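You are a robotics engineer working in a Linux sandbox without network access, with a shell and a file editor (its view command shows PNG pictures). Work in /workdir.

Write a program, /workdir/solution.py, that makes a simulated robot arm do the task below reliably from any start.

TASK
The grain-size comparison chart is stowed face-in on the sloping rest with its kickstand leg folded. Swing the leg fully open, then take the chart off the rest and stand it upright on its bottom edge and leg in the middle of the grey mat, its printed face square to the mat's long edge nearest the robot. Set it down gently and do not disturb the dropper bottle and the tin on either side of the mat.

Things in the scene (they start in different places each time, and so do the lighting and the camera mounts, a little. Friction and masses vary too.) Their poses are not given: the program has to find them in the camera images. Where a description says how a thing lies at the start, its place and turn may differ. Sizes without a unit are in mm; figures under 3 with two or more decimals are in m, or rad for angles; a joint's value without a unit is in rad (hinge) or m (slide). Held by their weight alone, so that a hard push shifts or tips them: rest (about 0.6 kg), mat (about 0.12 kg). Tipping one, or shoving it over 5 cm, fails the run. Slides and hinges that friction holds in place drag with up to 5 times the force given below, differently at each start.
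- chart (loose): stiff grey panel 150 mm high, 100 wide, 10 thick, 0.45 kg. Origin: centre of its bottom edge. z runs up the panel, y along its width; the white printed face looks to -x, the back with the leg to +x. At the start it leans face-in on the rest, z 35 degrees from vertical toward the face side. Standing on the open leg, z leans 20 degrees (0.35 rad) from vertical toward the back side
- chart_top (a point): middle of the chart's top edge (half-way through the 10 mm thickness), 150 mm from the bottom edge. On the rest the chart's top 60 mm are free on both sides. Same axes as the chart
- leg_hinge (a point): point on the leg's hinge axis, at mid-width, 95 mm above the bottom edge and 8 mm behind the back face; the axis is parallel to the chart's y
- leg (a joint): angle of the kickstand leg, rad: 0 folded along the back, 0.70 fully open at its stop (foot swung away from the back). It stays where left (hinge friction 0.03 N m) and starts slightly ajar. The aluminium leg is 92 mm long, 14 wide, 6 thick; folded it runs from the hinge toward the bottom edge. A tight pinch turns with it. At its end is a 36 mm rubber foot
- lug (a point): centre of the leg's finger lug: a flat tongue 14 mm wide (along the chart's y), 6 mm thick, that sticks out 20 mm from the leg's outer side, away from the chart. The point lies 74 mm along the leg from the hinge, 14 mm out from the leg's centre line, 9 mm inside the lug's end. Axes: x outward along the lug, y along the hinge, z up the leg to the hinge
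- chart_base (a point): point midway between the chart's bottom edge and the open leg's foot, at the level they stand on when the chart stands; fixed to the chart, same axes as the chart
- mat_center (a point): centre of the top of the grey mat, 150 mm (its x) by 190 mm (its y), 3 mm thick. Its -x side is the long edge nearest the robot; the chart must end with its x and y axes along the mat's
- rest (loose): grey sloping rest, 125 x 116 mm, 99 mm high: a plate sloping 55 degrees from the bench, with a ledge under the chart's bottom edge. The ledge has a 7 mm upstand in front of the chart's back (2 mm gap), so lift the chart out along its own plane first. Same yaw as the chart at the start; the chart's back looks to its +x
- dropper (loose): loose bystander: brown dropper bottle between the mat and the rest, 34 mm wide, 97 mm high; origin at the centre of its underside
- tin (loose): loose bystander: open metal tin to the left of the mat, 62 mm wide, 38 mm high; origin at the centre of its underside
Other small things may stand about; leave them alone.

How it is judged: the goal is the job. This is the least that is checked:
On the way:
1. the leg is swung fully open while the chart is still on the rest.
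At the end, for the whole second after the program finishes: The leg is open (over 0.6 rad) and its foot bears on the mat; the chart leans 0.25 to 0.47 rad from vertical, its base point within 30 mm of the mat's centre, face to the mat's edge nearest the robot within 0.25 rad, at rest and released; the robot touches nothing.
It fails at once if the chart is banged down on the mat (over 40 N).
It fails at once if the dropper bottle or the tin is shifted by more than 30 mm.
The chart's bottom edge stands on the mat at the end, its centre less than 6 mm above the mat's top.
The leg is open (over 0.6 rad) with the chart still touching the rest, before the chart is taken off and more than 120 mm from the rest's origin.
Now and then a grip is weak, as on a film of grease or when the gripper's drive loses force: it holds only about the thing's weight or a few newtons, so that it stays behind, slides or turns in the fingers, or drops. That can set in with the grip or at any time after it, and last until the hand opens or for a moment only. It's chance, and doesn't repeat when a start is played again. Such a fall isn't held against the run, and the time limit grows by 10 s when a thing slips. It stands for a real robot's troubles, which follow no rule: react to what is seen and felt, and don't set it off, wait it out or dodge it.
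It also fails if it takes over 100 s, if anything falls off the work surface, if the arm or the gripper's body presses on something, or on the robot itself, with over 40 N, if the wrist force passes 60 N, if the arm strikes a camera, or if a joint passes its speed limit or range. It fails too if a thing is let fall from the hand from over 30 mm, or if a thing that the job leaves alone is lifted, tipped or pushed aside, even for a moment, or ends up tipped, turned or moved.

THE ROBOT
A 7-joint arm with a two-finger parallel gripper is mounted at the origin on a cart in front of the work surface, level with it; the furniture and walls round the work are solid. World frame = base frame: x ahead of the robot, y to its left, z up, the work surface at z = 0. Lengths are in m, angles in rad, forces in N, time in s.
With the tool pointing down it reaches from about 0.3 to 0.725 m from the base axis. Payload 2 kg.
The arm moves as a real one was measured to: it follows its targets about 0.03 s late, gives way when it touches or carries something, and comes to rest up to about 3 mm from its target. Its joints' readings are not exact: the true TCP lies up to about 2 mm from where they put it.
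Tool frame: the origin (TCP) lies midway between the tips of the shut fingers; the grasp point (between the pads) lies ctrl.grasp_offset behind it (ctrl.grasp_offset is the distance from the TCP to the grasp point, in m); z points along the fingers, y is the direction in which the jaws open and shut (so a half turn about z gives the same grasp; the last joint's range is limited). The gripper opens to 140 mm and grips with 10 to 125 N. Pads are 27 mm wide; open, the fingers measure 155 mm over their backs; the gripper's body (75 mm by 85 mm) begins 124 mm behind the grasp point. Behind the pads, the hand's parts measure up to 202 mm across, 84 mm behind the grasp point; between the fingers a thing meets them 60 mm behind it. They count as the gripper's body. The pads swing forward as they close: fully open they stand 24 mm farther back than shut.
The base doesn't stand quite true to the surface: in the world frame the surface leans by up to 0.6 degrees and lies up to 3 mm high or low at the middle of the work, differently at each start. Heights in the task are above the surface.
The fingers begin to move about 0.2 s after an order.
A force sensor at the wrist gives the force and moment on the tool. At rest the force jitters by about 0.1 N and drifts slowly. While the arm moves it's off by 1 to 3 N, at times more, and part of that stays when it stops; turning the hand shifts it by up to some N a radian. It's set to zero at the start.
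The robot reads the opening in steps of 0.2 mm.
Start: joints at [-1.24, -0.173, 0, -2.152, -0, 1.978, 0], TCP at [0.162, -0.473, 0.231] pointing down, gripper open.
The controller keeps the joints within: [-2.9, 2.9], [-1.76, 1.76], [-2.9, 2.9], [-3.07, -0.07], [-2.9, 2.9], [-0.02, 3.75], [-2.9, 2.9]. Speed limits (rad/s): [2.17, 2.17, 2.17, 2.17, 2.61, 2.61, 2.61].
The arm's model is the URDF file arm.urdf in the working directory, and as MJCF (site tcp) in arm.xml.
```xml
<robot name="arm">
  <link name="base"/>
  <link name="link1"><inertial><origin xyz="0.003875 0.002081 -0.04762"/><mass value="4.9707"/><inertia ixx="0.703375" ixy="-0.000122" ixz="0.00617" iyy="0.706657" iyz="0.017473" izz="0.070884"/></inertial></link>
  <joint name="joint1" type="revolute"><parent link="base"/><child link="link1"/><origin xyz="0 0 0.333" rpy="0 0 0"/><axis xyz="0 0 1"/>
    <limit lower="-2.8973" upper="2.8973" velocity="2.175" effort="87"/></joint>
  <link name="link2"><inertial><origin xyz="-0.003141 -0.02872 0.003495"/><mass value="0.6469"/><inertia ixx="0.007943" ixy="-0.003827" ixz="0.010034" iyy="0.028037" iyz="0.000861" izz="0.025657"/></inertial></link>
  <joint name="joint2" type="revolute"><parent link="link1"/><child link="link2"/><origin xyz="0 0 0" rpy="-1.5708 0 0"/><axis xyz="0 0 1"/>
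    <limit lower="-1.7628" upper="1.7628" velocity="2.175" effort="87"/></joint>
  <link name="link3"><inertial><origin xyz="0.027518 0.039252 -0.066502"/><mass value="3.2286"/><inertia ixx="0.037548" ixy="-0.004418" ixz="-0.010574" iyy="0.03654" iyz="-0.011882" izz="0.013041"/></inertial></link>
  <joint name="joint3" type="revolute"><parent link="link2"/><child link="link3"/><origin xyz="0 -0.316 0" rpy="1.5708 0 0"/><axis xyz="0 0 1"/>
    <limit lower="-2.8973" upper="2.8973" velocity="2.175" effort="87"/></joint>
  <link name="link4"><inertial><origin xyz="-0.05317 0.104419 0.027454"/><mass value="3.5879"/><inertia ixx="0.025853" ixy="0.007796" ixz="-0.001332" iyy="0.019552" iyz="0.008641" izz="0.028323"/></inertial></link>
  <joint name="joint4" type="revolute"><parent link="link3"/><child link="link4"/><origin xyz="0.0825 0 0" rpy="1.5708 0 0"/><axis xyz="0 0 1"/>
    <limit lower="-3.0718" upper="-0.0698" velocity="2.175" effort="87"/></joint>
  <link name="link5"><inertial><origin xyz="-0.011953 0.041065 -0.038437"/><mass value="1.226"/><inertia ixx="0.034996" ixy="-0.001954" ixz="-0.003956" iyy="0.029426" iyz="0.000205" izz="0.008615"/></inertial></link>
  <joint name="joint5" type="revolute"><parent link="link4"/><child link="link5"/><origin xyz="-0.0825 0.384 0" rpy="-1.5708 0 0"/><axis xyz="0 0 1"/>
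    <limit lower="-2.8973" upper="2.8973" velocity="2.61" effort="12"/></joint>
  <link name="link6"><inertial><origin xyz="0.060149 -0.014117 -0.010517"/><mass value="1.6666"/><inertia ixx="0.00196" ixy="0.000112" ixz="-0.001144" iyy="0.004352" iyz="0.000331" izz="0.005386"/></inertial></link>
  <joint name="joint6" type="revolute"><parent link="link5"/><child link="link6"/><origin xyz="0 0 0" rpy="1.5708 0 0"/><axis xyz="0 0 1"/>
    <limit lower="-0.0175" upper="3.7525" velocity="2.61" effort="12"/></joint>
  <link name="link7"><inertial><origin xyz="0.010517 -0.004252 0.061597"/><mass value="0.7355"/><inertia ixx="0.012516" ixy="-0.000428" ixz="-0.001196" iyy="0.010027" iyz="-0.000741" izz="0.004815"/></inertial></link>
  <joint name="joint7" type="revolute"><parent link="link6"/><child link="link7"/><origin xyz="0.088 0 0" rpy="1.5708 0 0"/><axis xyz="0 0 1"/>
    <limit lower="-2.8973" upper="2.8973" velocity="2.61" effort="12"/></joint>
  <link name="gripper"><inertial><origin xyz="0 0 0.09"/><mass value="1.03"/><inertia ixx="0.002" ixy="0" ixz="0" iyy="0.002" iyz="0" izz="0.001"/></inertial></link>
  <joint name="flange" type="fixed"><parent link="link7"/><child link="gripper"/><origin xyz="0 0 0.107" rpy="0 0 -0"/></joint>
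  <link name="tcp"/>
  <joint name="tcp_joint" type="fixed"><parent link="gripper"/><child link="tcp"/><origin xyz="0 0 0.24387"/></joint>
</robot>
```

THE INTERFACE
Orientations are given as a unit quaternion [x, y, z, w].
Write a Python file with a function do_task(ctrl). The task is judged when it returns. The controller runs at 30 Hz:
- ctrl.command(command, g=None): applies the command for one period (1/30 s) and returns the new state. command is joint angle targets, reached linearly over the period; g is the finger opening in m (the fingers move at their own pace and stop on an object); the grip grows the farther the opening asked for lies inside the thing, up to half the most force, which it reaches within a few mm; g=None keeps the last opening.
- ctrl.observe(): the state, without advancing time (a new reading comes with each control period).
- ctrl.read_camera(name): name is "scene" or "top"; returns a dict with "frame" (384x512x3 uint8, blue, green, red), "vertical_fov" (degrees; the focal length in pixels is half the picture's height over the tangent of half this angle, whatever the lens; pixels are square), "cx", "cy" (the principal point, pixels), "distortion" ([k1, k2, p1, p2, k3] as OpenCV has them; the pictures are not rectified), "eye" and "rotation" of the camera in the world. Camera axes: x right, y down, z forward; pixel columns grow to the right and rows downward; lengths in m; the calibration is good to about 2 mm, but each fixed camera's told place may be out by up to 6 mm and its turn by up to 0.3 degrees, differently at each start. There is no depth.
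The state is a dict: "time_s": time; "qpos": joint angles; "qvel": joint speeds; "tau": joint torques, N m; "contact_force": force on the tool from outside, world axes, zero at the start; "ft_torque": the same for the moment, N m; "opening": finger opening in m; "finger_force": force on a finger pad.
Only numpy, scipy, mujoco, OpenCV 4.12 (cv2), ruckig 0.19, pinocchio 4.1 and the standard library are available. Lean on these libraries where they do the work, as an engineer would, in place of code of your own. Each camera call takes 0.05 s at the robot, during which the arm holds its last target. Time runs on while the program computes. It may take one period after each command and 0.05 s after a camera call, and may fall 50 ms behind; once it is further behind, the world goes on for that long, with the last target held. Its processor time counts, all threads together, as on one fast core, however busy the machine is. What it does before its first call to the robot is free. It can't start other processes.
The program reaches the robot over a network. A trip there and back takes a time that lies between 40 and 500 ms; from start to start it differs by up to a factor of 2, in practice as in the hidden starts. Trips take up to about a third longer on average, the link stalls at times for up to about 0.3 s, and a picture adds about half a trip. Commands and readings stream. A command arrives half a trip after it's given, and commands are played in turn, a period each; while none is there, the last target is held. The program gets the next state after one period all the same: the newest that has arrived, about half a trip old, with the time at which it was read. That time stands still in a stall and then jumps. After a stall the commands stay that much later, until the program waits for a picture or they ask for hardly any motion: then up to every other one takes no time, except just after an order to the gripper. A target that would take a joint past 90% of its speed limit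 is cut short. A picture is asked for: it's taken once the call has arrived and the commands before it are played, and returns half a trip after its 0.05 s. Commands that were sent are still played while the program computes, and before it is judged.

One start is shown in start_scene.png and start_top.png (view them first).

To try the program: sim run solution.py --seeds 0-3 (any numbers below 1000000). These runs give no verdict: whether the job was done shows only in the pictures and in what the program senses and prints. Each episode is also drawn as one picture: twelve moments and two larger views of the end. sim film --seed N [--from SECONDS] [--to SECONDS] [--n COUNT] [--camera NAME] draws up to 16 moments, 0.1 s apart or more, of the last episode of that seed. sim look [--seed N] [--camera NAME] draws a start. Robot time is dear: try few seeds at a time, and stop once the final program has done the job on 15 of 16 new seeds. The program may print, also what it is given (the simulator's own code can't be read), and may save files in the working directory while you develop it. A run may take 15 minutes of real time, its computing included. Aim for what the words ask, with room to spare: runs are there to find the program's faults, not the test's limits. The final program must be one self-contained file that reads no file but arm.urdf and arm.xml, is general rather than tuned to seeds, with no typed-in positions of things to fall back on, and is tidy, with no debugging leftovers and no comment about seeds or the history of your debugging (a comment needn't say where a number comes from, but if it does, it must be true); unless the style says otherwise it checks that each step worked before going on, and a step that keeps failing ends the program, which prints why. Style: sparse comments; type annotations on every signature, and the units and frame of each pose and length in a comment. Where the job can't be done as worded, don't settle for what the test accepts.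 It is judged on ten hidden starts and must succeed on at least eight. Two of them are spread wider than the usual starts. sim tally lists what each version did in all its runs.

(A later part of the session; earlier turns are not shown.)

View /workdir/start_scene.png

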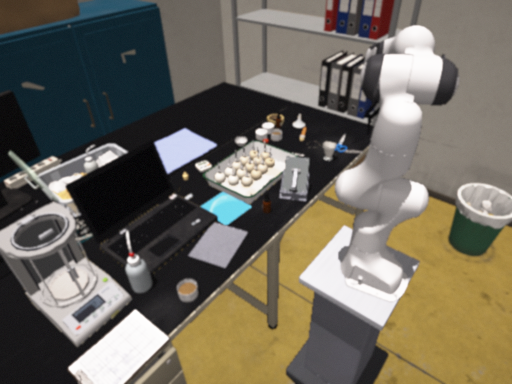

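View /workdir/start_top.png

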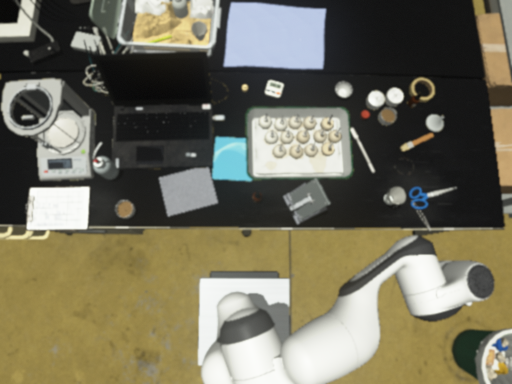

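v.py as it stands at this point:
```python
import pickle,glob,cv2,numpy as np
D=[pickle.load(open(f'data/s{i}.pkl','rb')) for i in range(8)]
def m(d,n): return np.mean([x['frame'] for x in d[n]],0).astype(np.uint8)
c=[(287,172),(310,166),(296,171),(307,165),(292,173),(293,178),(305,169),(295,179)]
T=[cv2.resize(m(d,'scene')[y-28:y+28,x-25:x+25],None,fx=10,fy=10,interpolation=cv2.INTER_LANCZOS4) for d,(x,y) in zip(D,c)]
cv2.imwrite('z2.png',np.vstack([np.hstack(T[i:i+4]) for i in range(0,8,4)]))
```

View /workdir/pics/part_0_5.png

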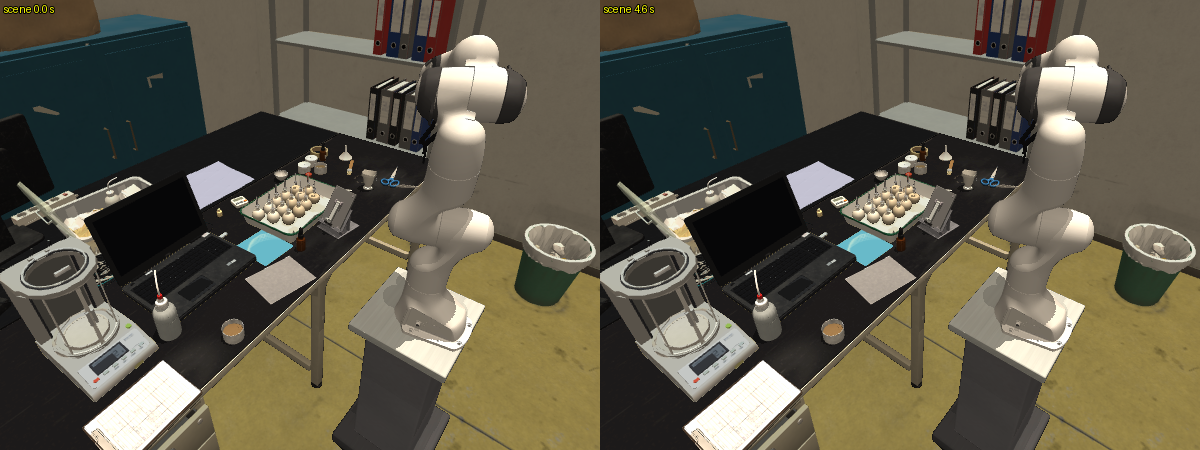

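```bash
cd /workdir; cat > vis.py <<'E'
import os
os.environ['OPENBLAS_NUM_THREADS']='1'
import cv2, numpy as np, pickle, time
from scipy.spatial.transform import Rotation as Rot
from scipy.special import ndtr
cv2.setNumThreads(1)
def pose(xyz=(0,0,0),yaw=0.,pitch=0.,roll=0.):
    T=np.eye(4);T[:3,:3]=Rot.from_euler('ZYX',[yaw,pitch,roll]).as_matrix();T[:3,3]=xyz;return T
def ap(T,p): return np.asarray(p)@T[:3,:3].T+T[:3,3]
GAM=1.0
class View:
    def __init__(s,shot):
        h,w=shot['frame'].shape[:2]
        s.f=h/2/np.tan(np.radians(shot['vertical_fov'])/2); s.c=np.array([shot['cx'],shot['cy']])
        s.k=shot['distortion']
        s.img=shot['frame'].astype(np.float32)
        s.R=Rot.from_quat(shot['rotation']).as_matrix(); s.eye=np.array(shot['eye']); s.shift=np.zeros(2)
    def project(s,p):
        q=(p-s.eye)@s.R; u=q[...,:2]/q[...,2:]; r=(u*u).sum(-1,keepdims=True)
        return u*(1+s.k[0]*r)*s.f+s.c+s.shift
    def back(s,px,z):
        K=np.array([[s.f,0,s.c[0]],[0,s.f,s.c[1]],[0,0,1]])
        u=cv2.undistortPoints(np.array(px,float).reshape(-1,1,2),K,s.k).reshape(-1,2)
        d=np.c_[u,np.ones(len(u))]@s.R.T
        return s.eye+d*((z-s.eye[2])/d[:,2:])
F=[];N=[]
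for a in range(3):
    for sg in(-1,1):
        b,c=(a+1)%3,(a+2)%3;q=np.zeros((4,3));q[:,a]=sg;q[:,b]=[-1,1,1,-1];q[:,c]=np.array([-1,-1,1,1])*sg;F.append(q)
F=np.array(F)
def box(T,x,y,z):
    lo,hi=np.array([x,y,z]).T/1000
    return ap(T,(lo+hi)/2+F*(hi-lo)/2)
def render(v,faces,px,sig):
    n=np.cross(faces[:,1]-faces[:,0],faces[:,2]-faces[:,1]); vis=((v.eye-faces[:,0])*n).sum(1)>0
    q=v.project(faces[vis]); e=np.roll(q,-1,1)-q; e/=np.linalg.norm(e,axis=2,keepdims=True)+1e-9
    nn=np.stack([e[...,1],-e[...,0]],-1)
    d=(nn@px.T-(nn*q).sum(-1)[...,None]).astype(np.float32)
    c=np.tanh(d*np.float32(0.85/sig))
    cov=np.zeros((len(faces),len(px)),np.float32)
    cov[vis]=np.maximum(c[:,0]+c[:,2],0)*np.maximum(c[:,1]+c[:,3],0)/4
    cov=cov.reshape(-1,6,len(px)); left=np.ones(len(px),np.float32)
    for b in cov[::-1]:
        t=b.sum(0); b*=left/np.maximum(t,1); left=left*(1-np.minimum(t,1))
    return cov.reshape(len(faces),-1),left
def load(i):
    d=pickle.load(open(f'data/s{i}.pkl','rb')); return [View(d[n][0]) for n in('top','scene')]
E
cat > t1.py <<'E'
from vis import *
from scipy.optimize import least_squares
# hand-picked points for a first guess
hin=[(792,226),(1820,207),(817,638),(1862,637),(766,1068),(1732,1043),(836,1484),(1754,1467)]
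lug=[(712,246),(1750,248),(742,658),(1783,654),(686,1084),(1658,1047),(756,1485),(1672,1476)]
def model(C,th,R):
    L=C@pose((.013,0,.095),pitch=-th)
    return [box(R,(-100,25),(-58,58),(0,6)),box(C,(-11,-5),(-58,58),(-6,90)),box(C,(-5,11),(-58,58),(-6,0)),box(C,(-5,5),(-50,50),(0,150)),box(L,(-3,3),(-7,7),(-92,0)),box(L,(-4,4),(-18,18),(-92,-84)),box(L,(3,23),(-7,7),(-77,-71))]
out=[];G=[]
for i in range(8):
    V=load(i);o=np.array([980*(i%2),420*(i//2)])
    f=lambda p:(np.array(p)-o+.5)/3.5-.5+[100,130]
    h=V[0].back(f(hin[i]),.113)[0];l=V[0].back(f(lug[i]),.07)[0];yaw=np.arctan2(*(l-h)[1::-1])
    C=pose(h,yaw,-np.radians(35))@pose((-.013,0,-.095));print(C[:3,3],yaw);G.append([*C[:3,3],yaw])
    R=pose((*C[:2,3],0),yaw);row=[]
    for v in V:
        c=np.round(v.project(ap(C,(0,0,.06)))).astype(int)-31
        im=cv2.resize(v.img[c[1]:c[1]+62,c[0]:c[0]+62],None,fx=8,fy=8,interpolation=cv2.INTER_CUBIC).clip(0,255).astype(np.uint8)
        for b in model(C,.08,R): cv2.polylines(im,((v.project(b)-c+.5)*8).astype(np.int32),True,(0,255,0))
        row.append(im)
    out.append(np.vstack(row))
np.save('data/g.npy',G)
cv2.imwrite('z.png',np.vstack([np.hstack(out[:4]),np.hstack(out[4:])]))
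E
python3 t1.py
```

View /workdir/z.png

```text
[ 0.43177431 -0.20428046  0.02772406] 1.7273497691001152
[ 0.39961105 -0.27013399  0.02772406] 2.053599588095733
[ 0.4160963  -0.24443516  0.02772406] 1.713797118172184
[ 0.41855069 -0.30654732  0.02772406] 1.6855700887998712
[ 0.42345014 -0.19692815  0.02772406] 1.6049044632495975
[ 0.44937159 -0.18527641  0.02772406] 1.4544472127523809
[ 0.42908877 -0.27317016  0.02772406] 1.5007844247998487
[ 0.43288476 -0.22044612  0.02772406] 1.566638765309425
```

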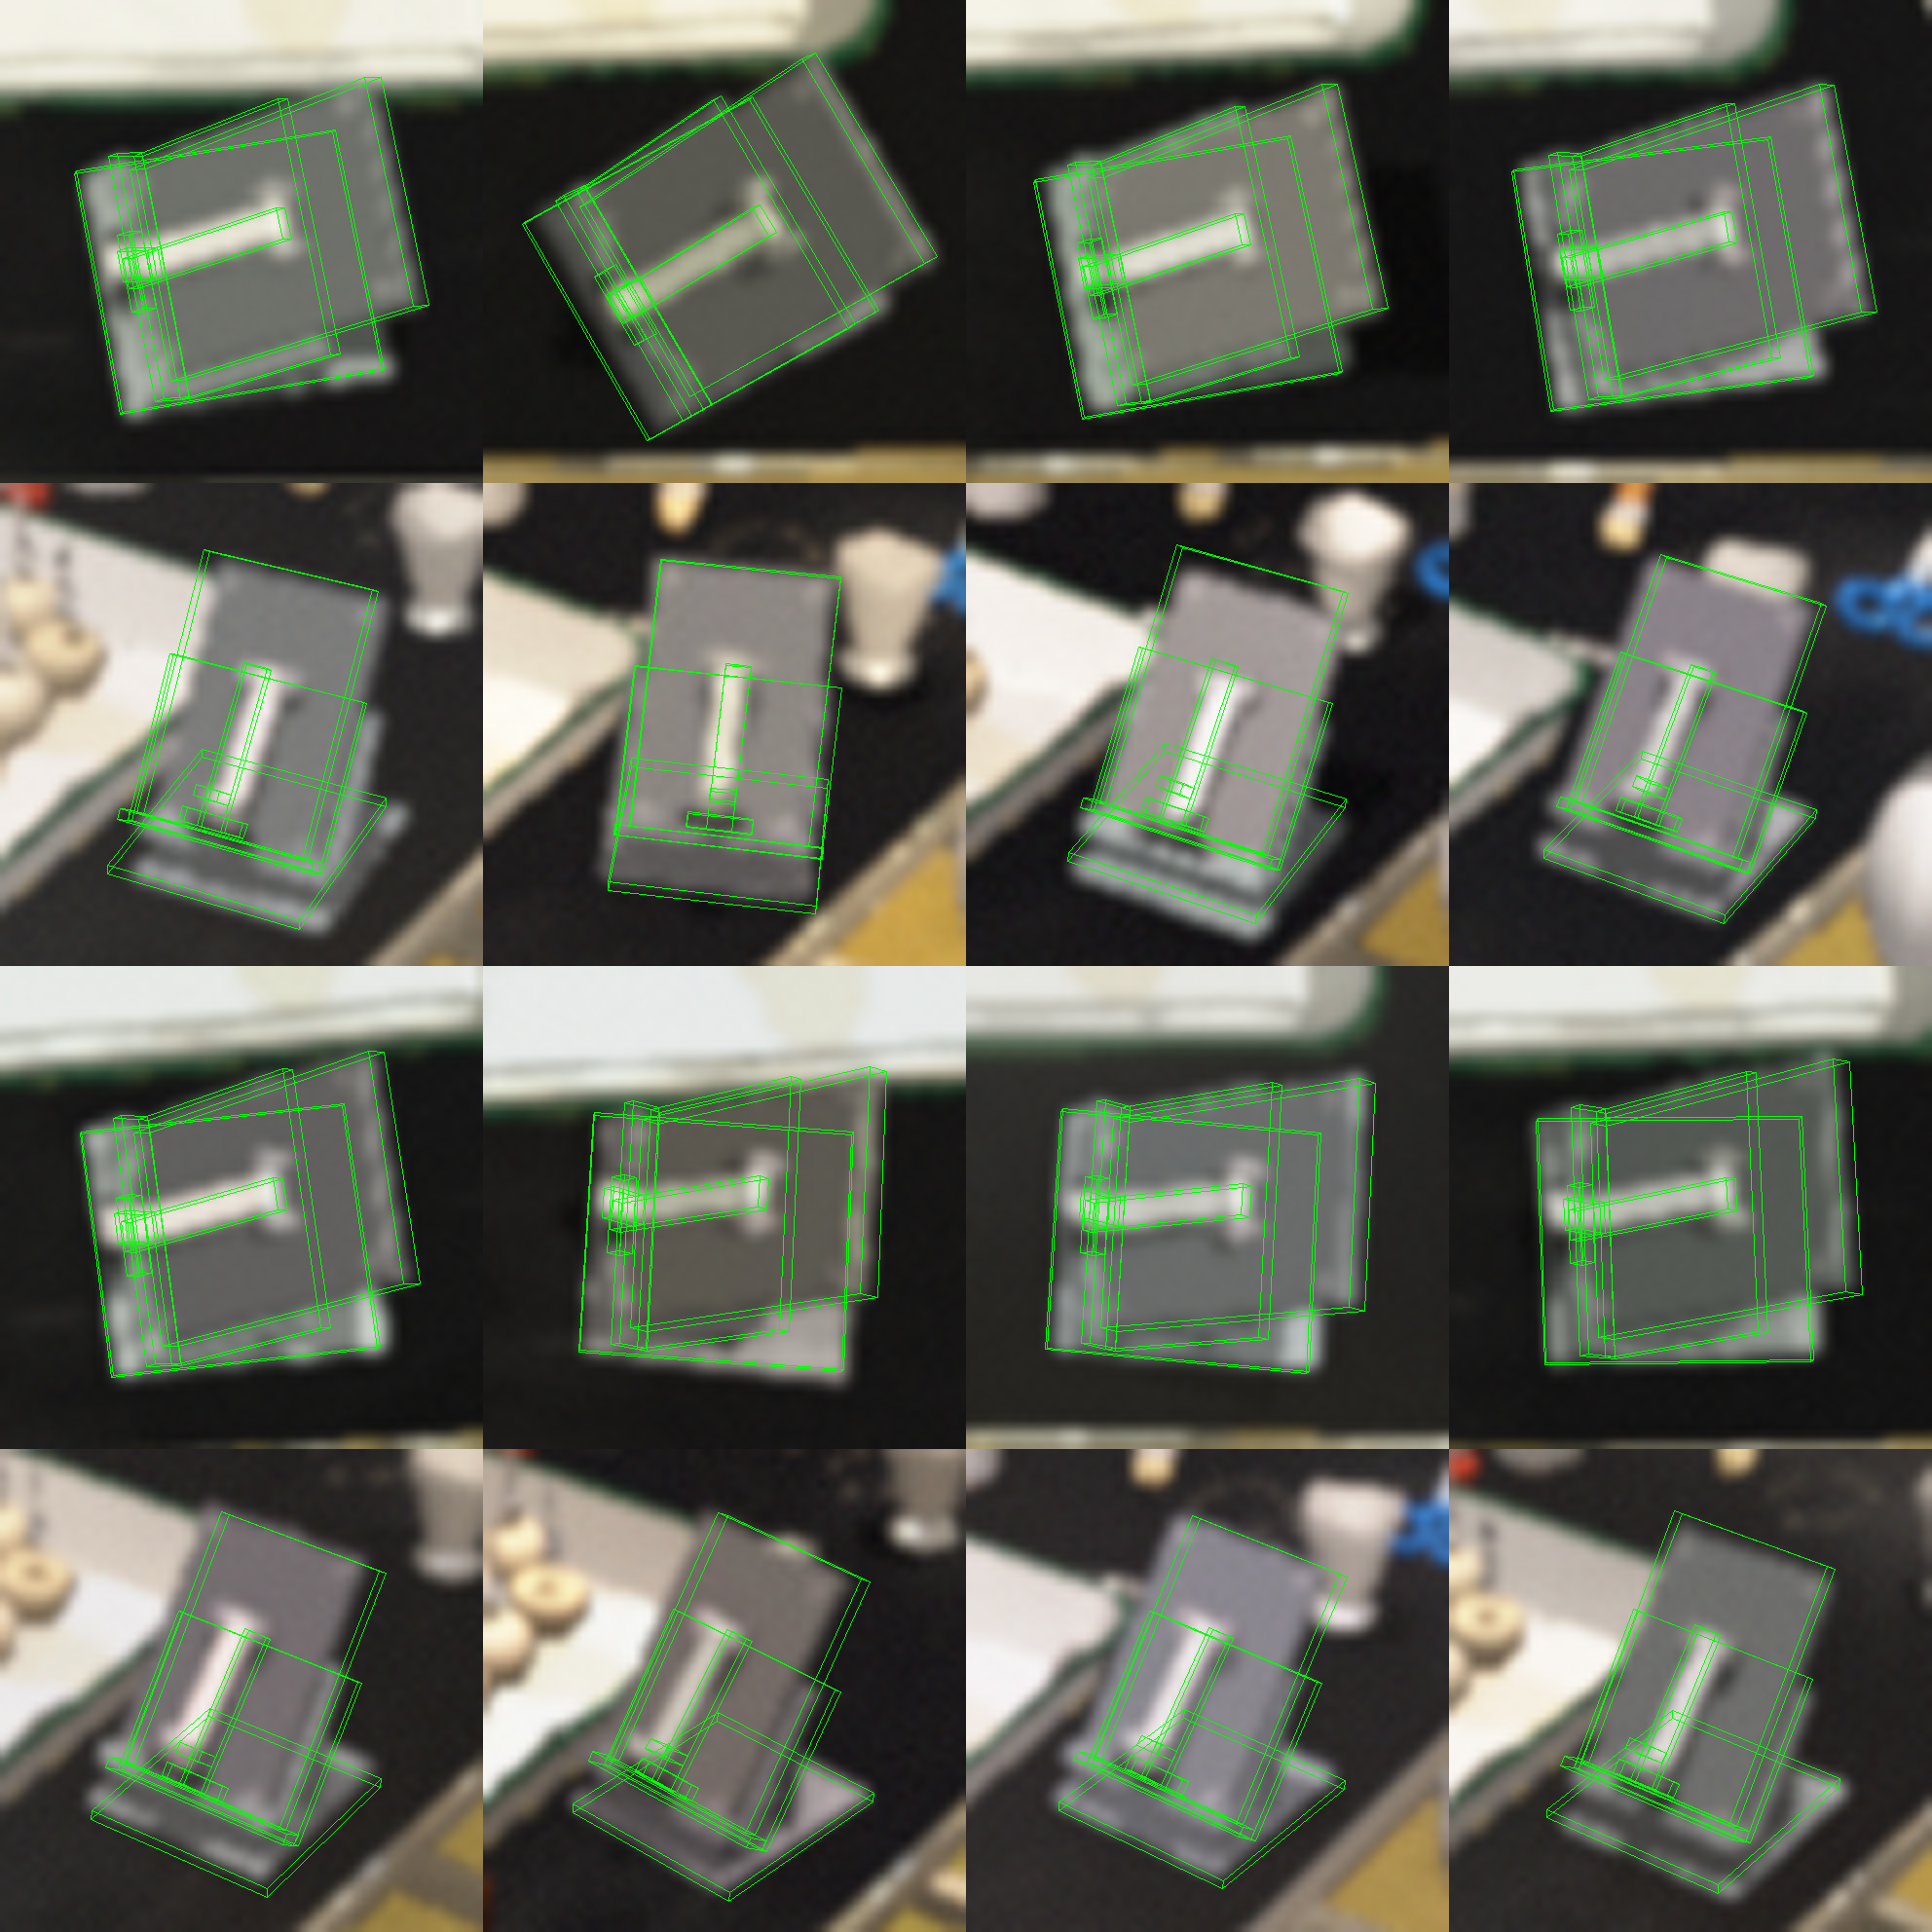

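```bash
cd /workdir; cat > ex1.py <<'E'
import pickle, time
import numpy as np, mujoco
from scipy.spatial.transform import Rotation as Rot
def pose(xyz=(0,0,0),yaw=0.,pitch=0.,roll=0.):
    T=np.eye(4);T[:3,:3]=Rot.from_euler('ZYX',[yaw,pitch,roll]).as_matrix();T[:3,3]=xyz;return T
m=mujoco.MjModel.from_xml_path('arm.xml');d=mujoco.MjData(m)
def fk(q):
    d.qpos[:]=q;mujoco.mj_kinematics(m,d);T=np.eye(4);T[:3,:3]=d.site_xmat[0].reshape(3,3);T[:3,3]=d.site_xpos[0];return T
def ik(T,q):
    q=q.copy();J=np.zeros((6,7))
    for i in range(100):
        A=fk(q);e=np.r_[T[:3,3]-A[:3,3],Rot.from_matrix(T[:3,:3]@A[:3,:3].T).as_rotvec()]
        if abs(e).max()<1e-5:break
        mujoco.mj_comPos(m,d);mujoco.mj_jacSite(m,d,J[:3],J[3:],0)
        dq=J.T@np.linalg.solve(J@J.T+1e-5*np.eye(6),e);q+=dq*min(1,.1/abs(dq).max())
    return q
def do_task(ctrl):
    q=ctrl.observe()['qpos'];log=[];shots=[]
    def snap(): shots.append((ctrl.read_camera('top'),ctrl.read_camera('scene'),ctrl.observe()))
    snap()
    def go(T,g,n=60):
        nonlocal q
        b=ik(T,q)
        for i in range(n+30):
            s=min(1,(i+1)/n);s=s**3*(10-15*s+6*s*s);c=q+(b-q)*s;st=ctrl.command(c,g);log.append((c,g,st))
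        q=b;print(np.round(b,2),np.round((fk(st['qpos'])-T)[:3,3]*1e3,1),st['contact_force'].round(2),st['ft_torque'].round(3),st['opening'],st['finger_force']);snap()
    def tool(p,yaw,tilt,spin): return pose(p,yaw,tilt)@pose(roll=np.pi)@pose(yaw=spin)
    go(tool((.42,-.2,.25),np.pi/2,-.6,np.pi/2),0.05)
    go(tool((.5,-.05,.2),np.pi/2,-.7,np.pi/2),0.0)
    go(tool((.5,-.05,.2),np.pi/2,-.7,np.pi),0.0)
    go(tool((.5,-.05,.2),np.pi/2,-.7,np.pi),0.04,10)
    go(tool((.54,-.08,.14),np.pi/2,-.7,np.pi),0.04,30)
    go(tool((.43,-.17,.17),np.pi/2,.6,np.pi),0.04,70)
    go(tool((.42,.2,.2),0,.35,np.pi/2),0.04,70)
    pickle.dump((log,shots),open('/workdir/data/ex1.pkl','wb'))
E
sim run ex1.py --seeds 0; cat > v.py <<'E'
import pickle,cv2,numpy as np
log,S=pickle.load(open('data/ex1.pkl','rb'))
T=[np.vstack([cv2.resize(s[0]['frame'][70:250,170:370],None,fx=2.5,fy=2.5,interpolation=cv2.INTER_CUBIC),cv2.resize(s[1]['frame'][70:250,150:350],None,fx=2.5,fy=2.5,interpolation=cv2.INTER_CUBIC)]) for s in S]
cv2.imwrite('z.png',np.vstack([np.hstack(T[i:i+4]) for i in range(0,8,4)]))
E
python3 v.py
```

View /workdir/z.png

```text
seed 0: ran (29.29 s)
  peaks (forces smoothed over 0.04 s; joint_speed as a share of its limit): {'wrist_N': 2.99, 'joint_speed': 0.56}
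  printed:
    [-0.92  0.09  0.16 -1.85  0.41  1.52 -0.82] [-1.1 -0.3 -1.5] [-0.96 -0.31  0.01] [-1.31   0.048  0.026] 0.04995 0.0
    [-0.78  0.13  0.3  -2.    0.58  1.73 -0.69] [-1.6 -0.6 -0.2] [-0.63 -0.29  0.15] [-1.505  0.044  0.01 ] 0.0 0.0
    [-0.72  0.13  0.23 -2.    0.59  1.73  0.88] [-0.8 -0.4 -1.3] [-0.08  0.22  0.27] [-1.389 -0.022 -0.012] 0.0 0.0
    [-0.72  0.13  0.23 -2.    0.59  1.73  0.88] [-0.8 -0.4 -1.3] [0.12 0.23 0.12] [-1.406 -0.021  0.008] 0.04005 0.0
    [-0.7   0.34  0.23 -1.86  0.55  1.8   0.86] [ 0.4  0.6 -0.3] [ 0.04 -0.1   0.18] [-1.412 -0.015  0.011] 0.04005 0.0
    [-0.61 -0.31  0.58 -2.53 -0.55  2.22  1.87] [-0.1  0.2 -0.5] [ 0.05  0.25 -0.15] [ 1.231 -0.013  0.014] 0.04005 0.0
    [-0.36  0.11  0.75 -1.91  0.05  1.67  1.95] [ 0.9 -1.3 -1.1] [ 0.31 -0.19  0.14] [ 0.019 -0.736  0.004] 0.04005 0.0
seed 0 drawn, picture: /workdir/pics/film_9_0.png
1 run
```

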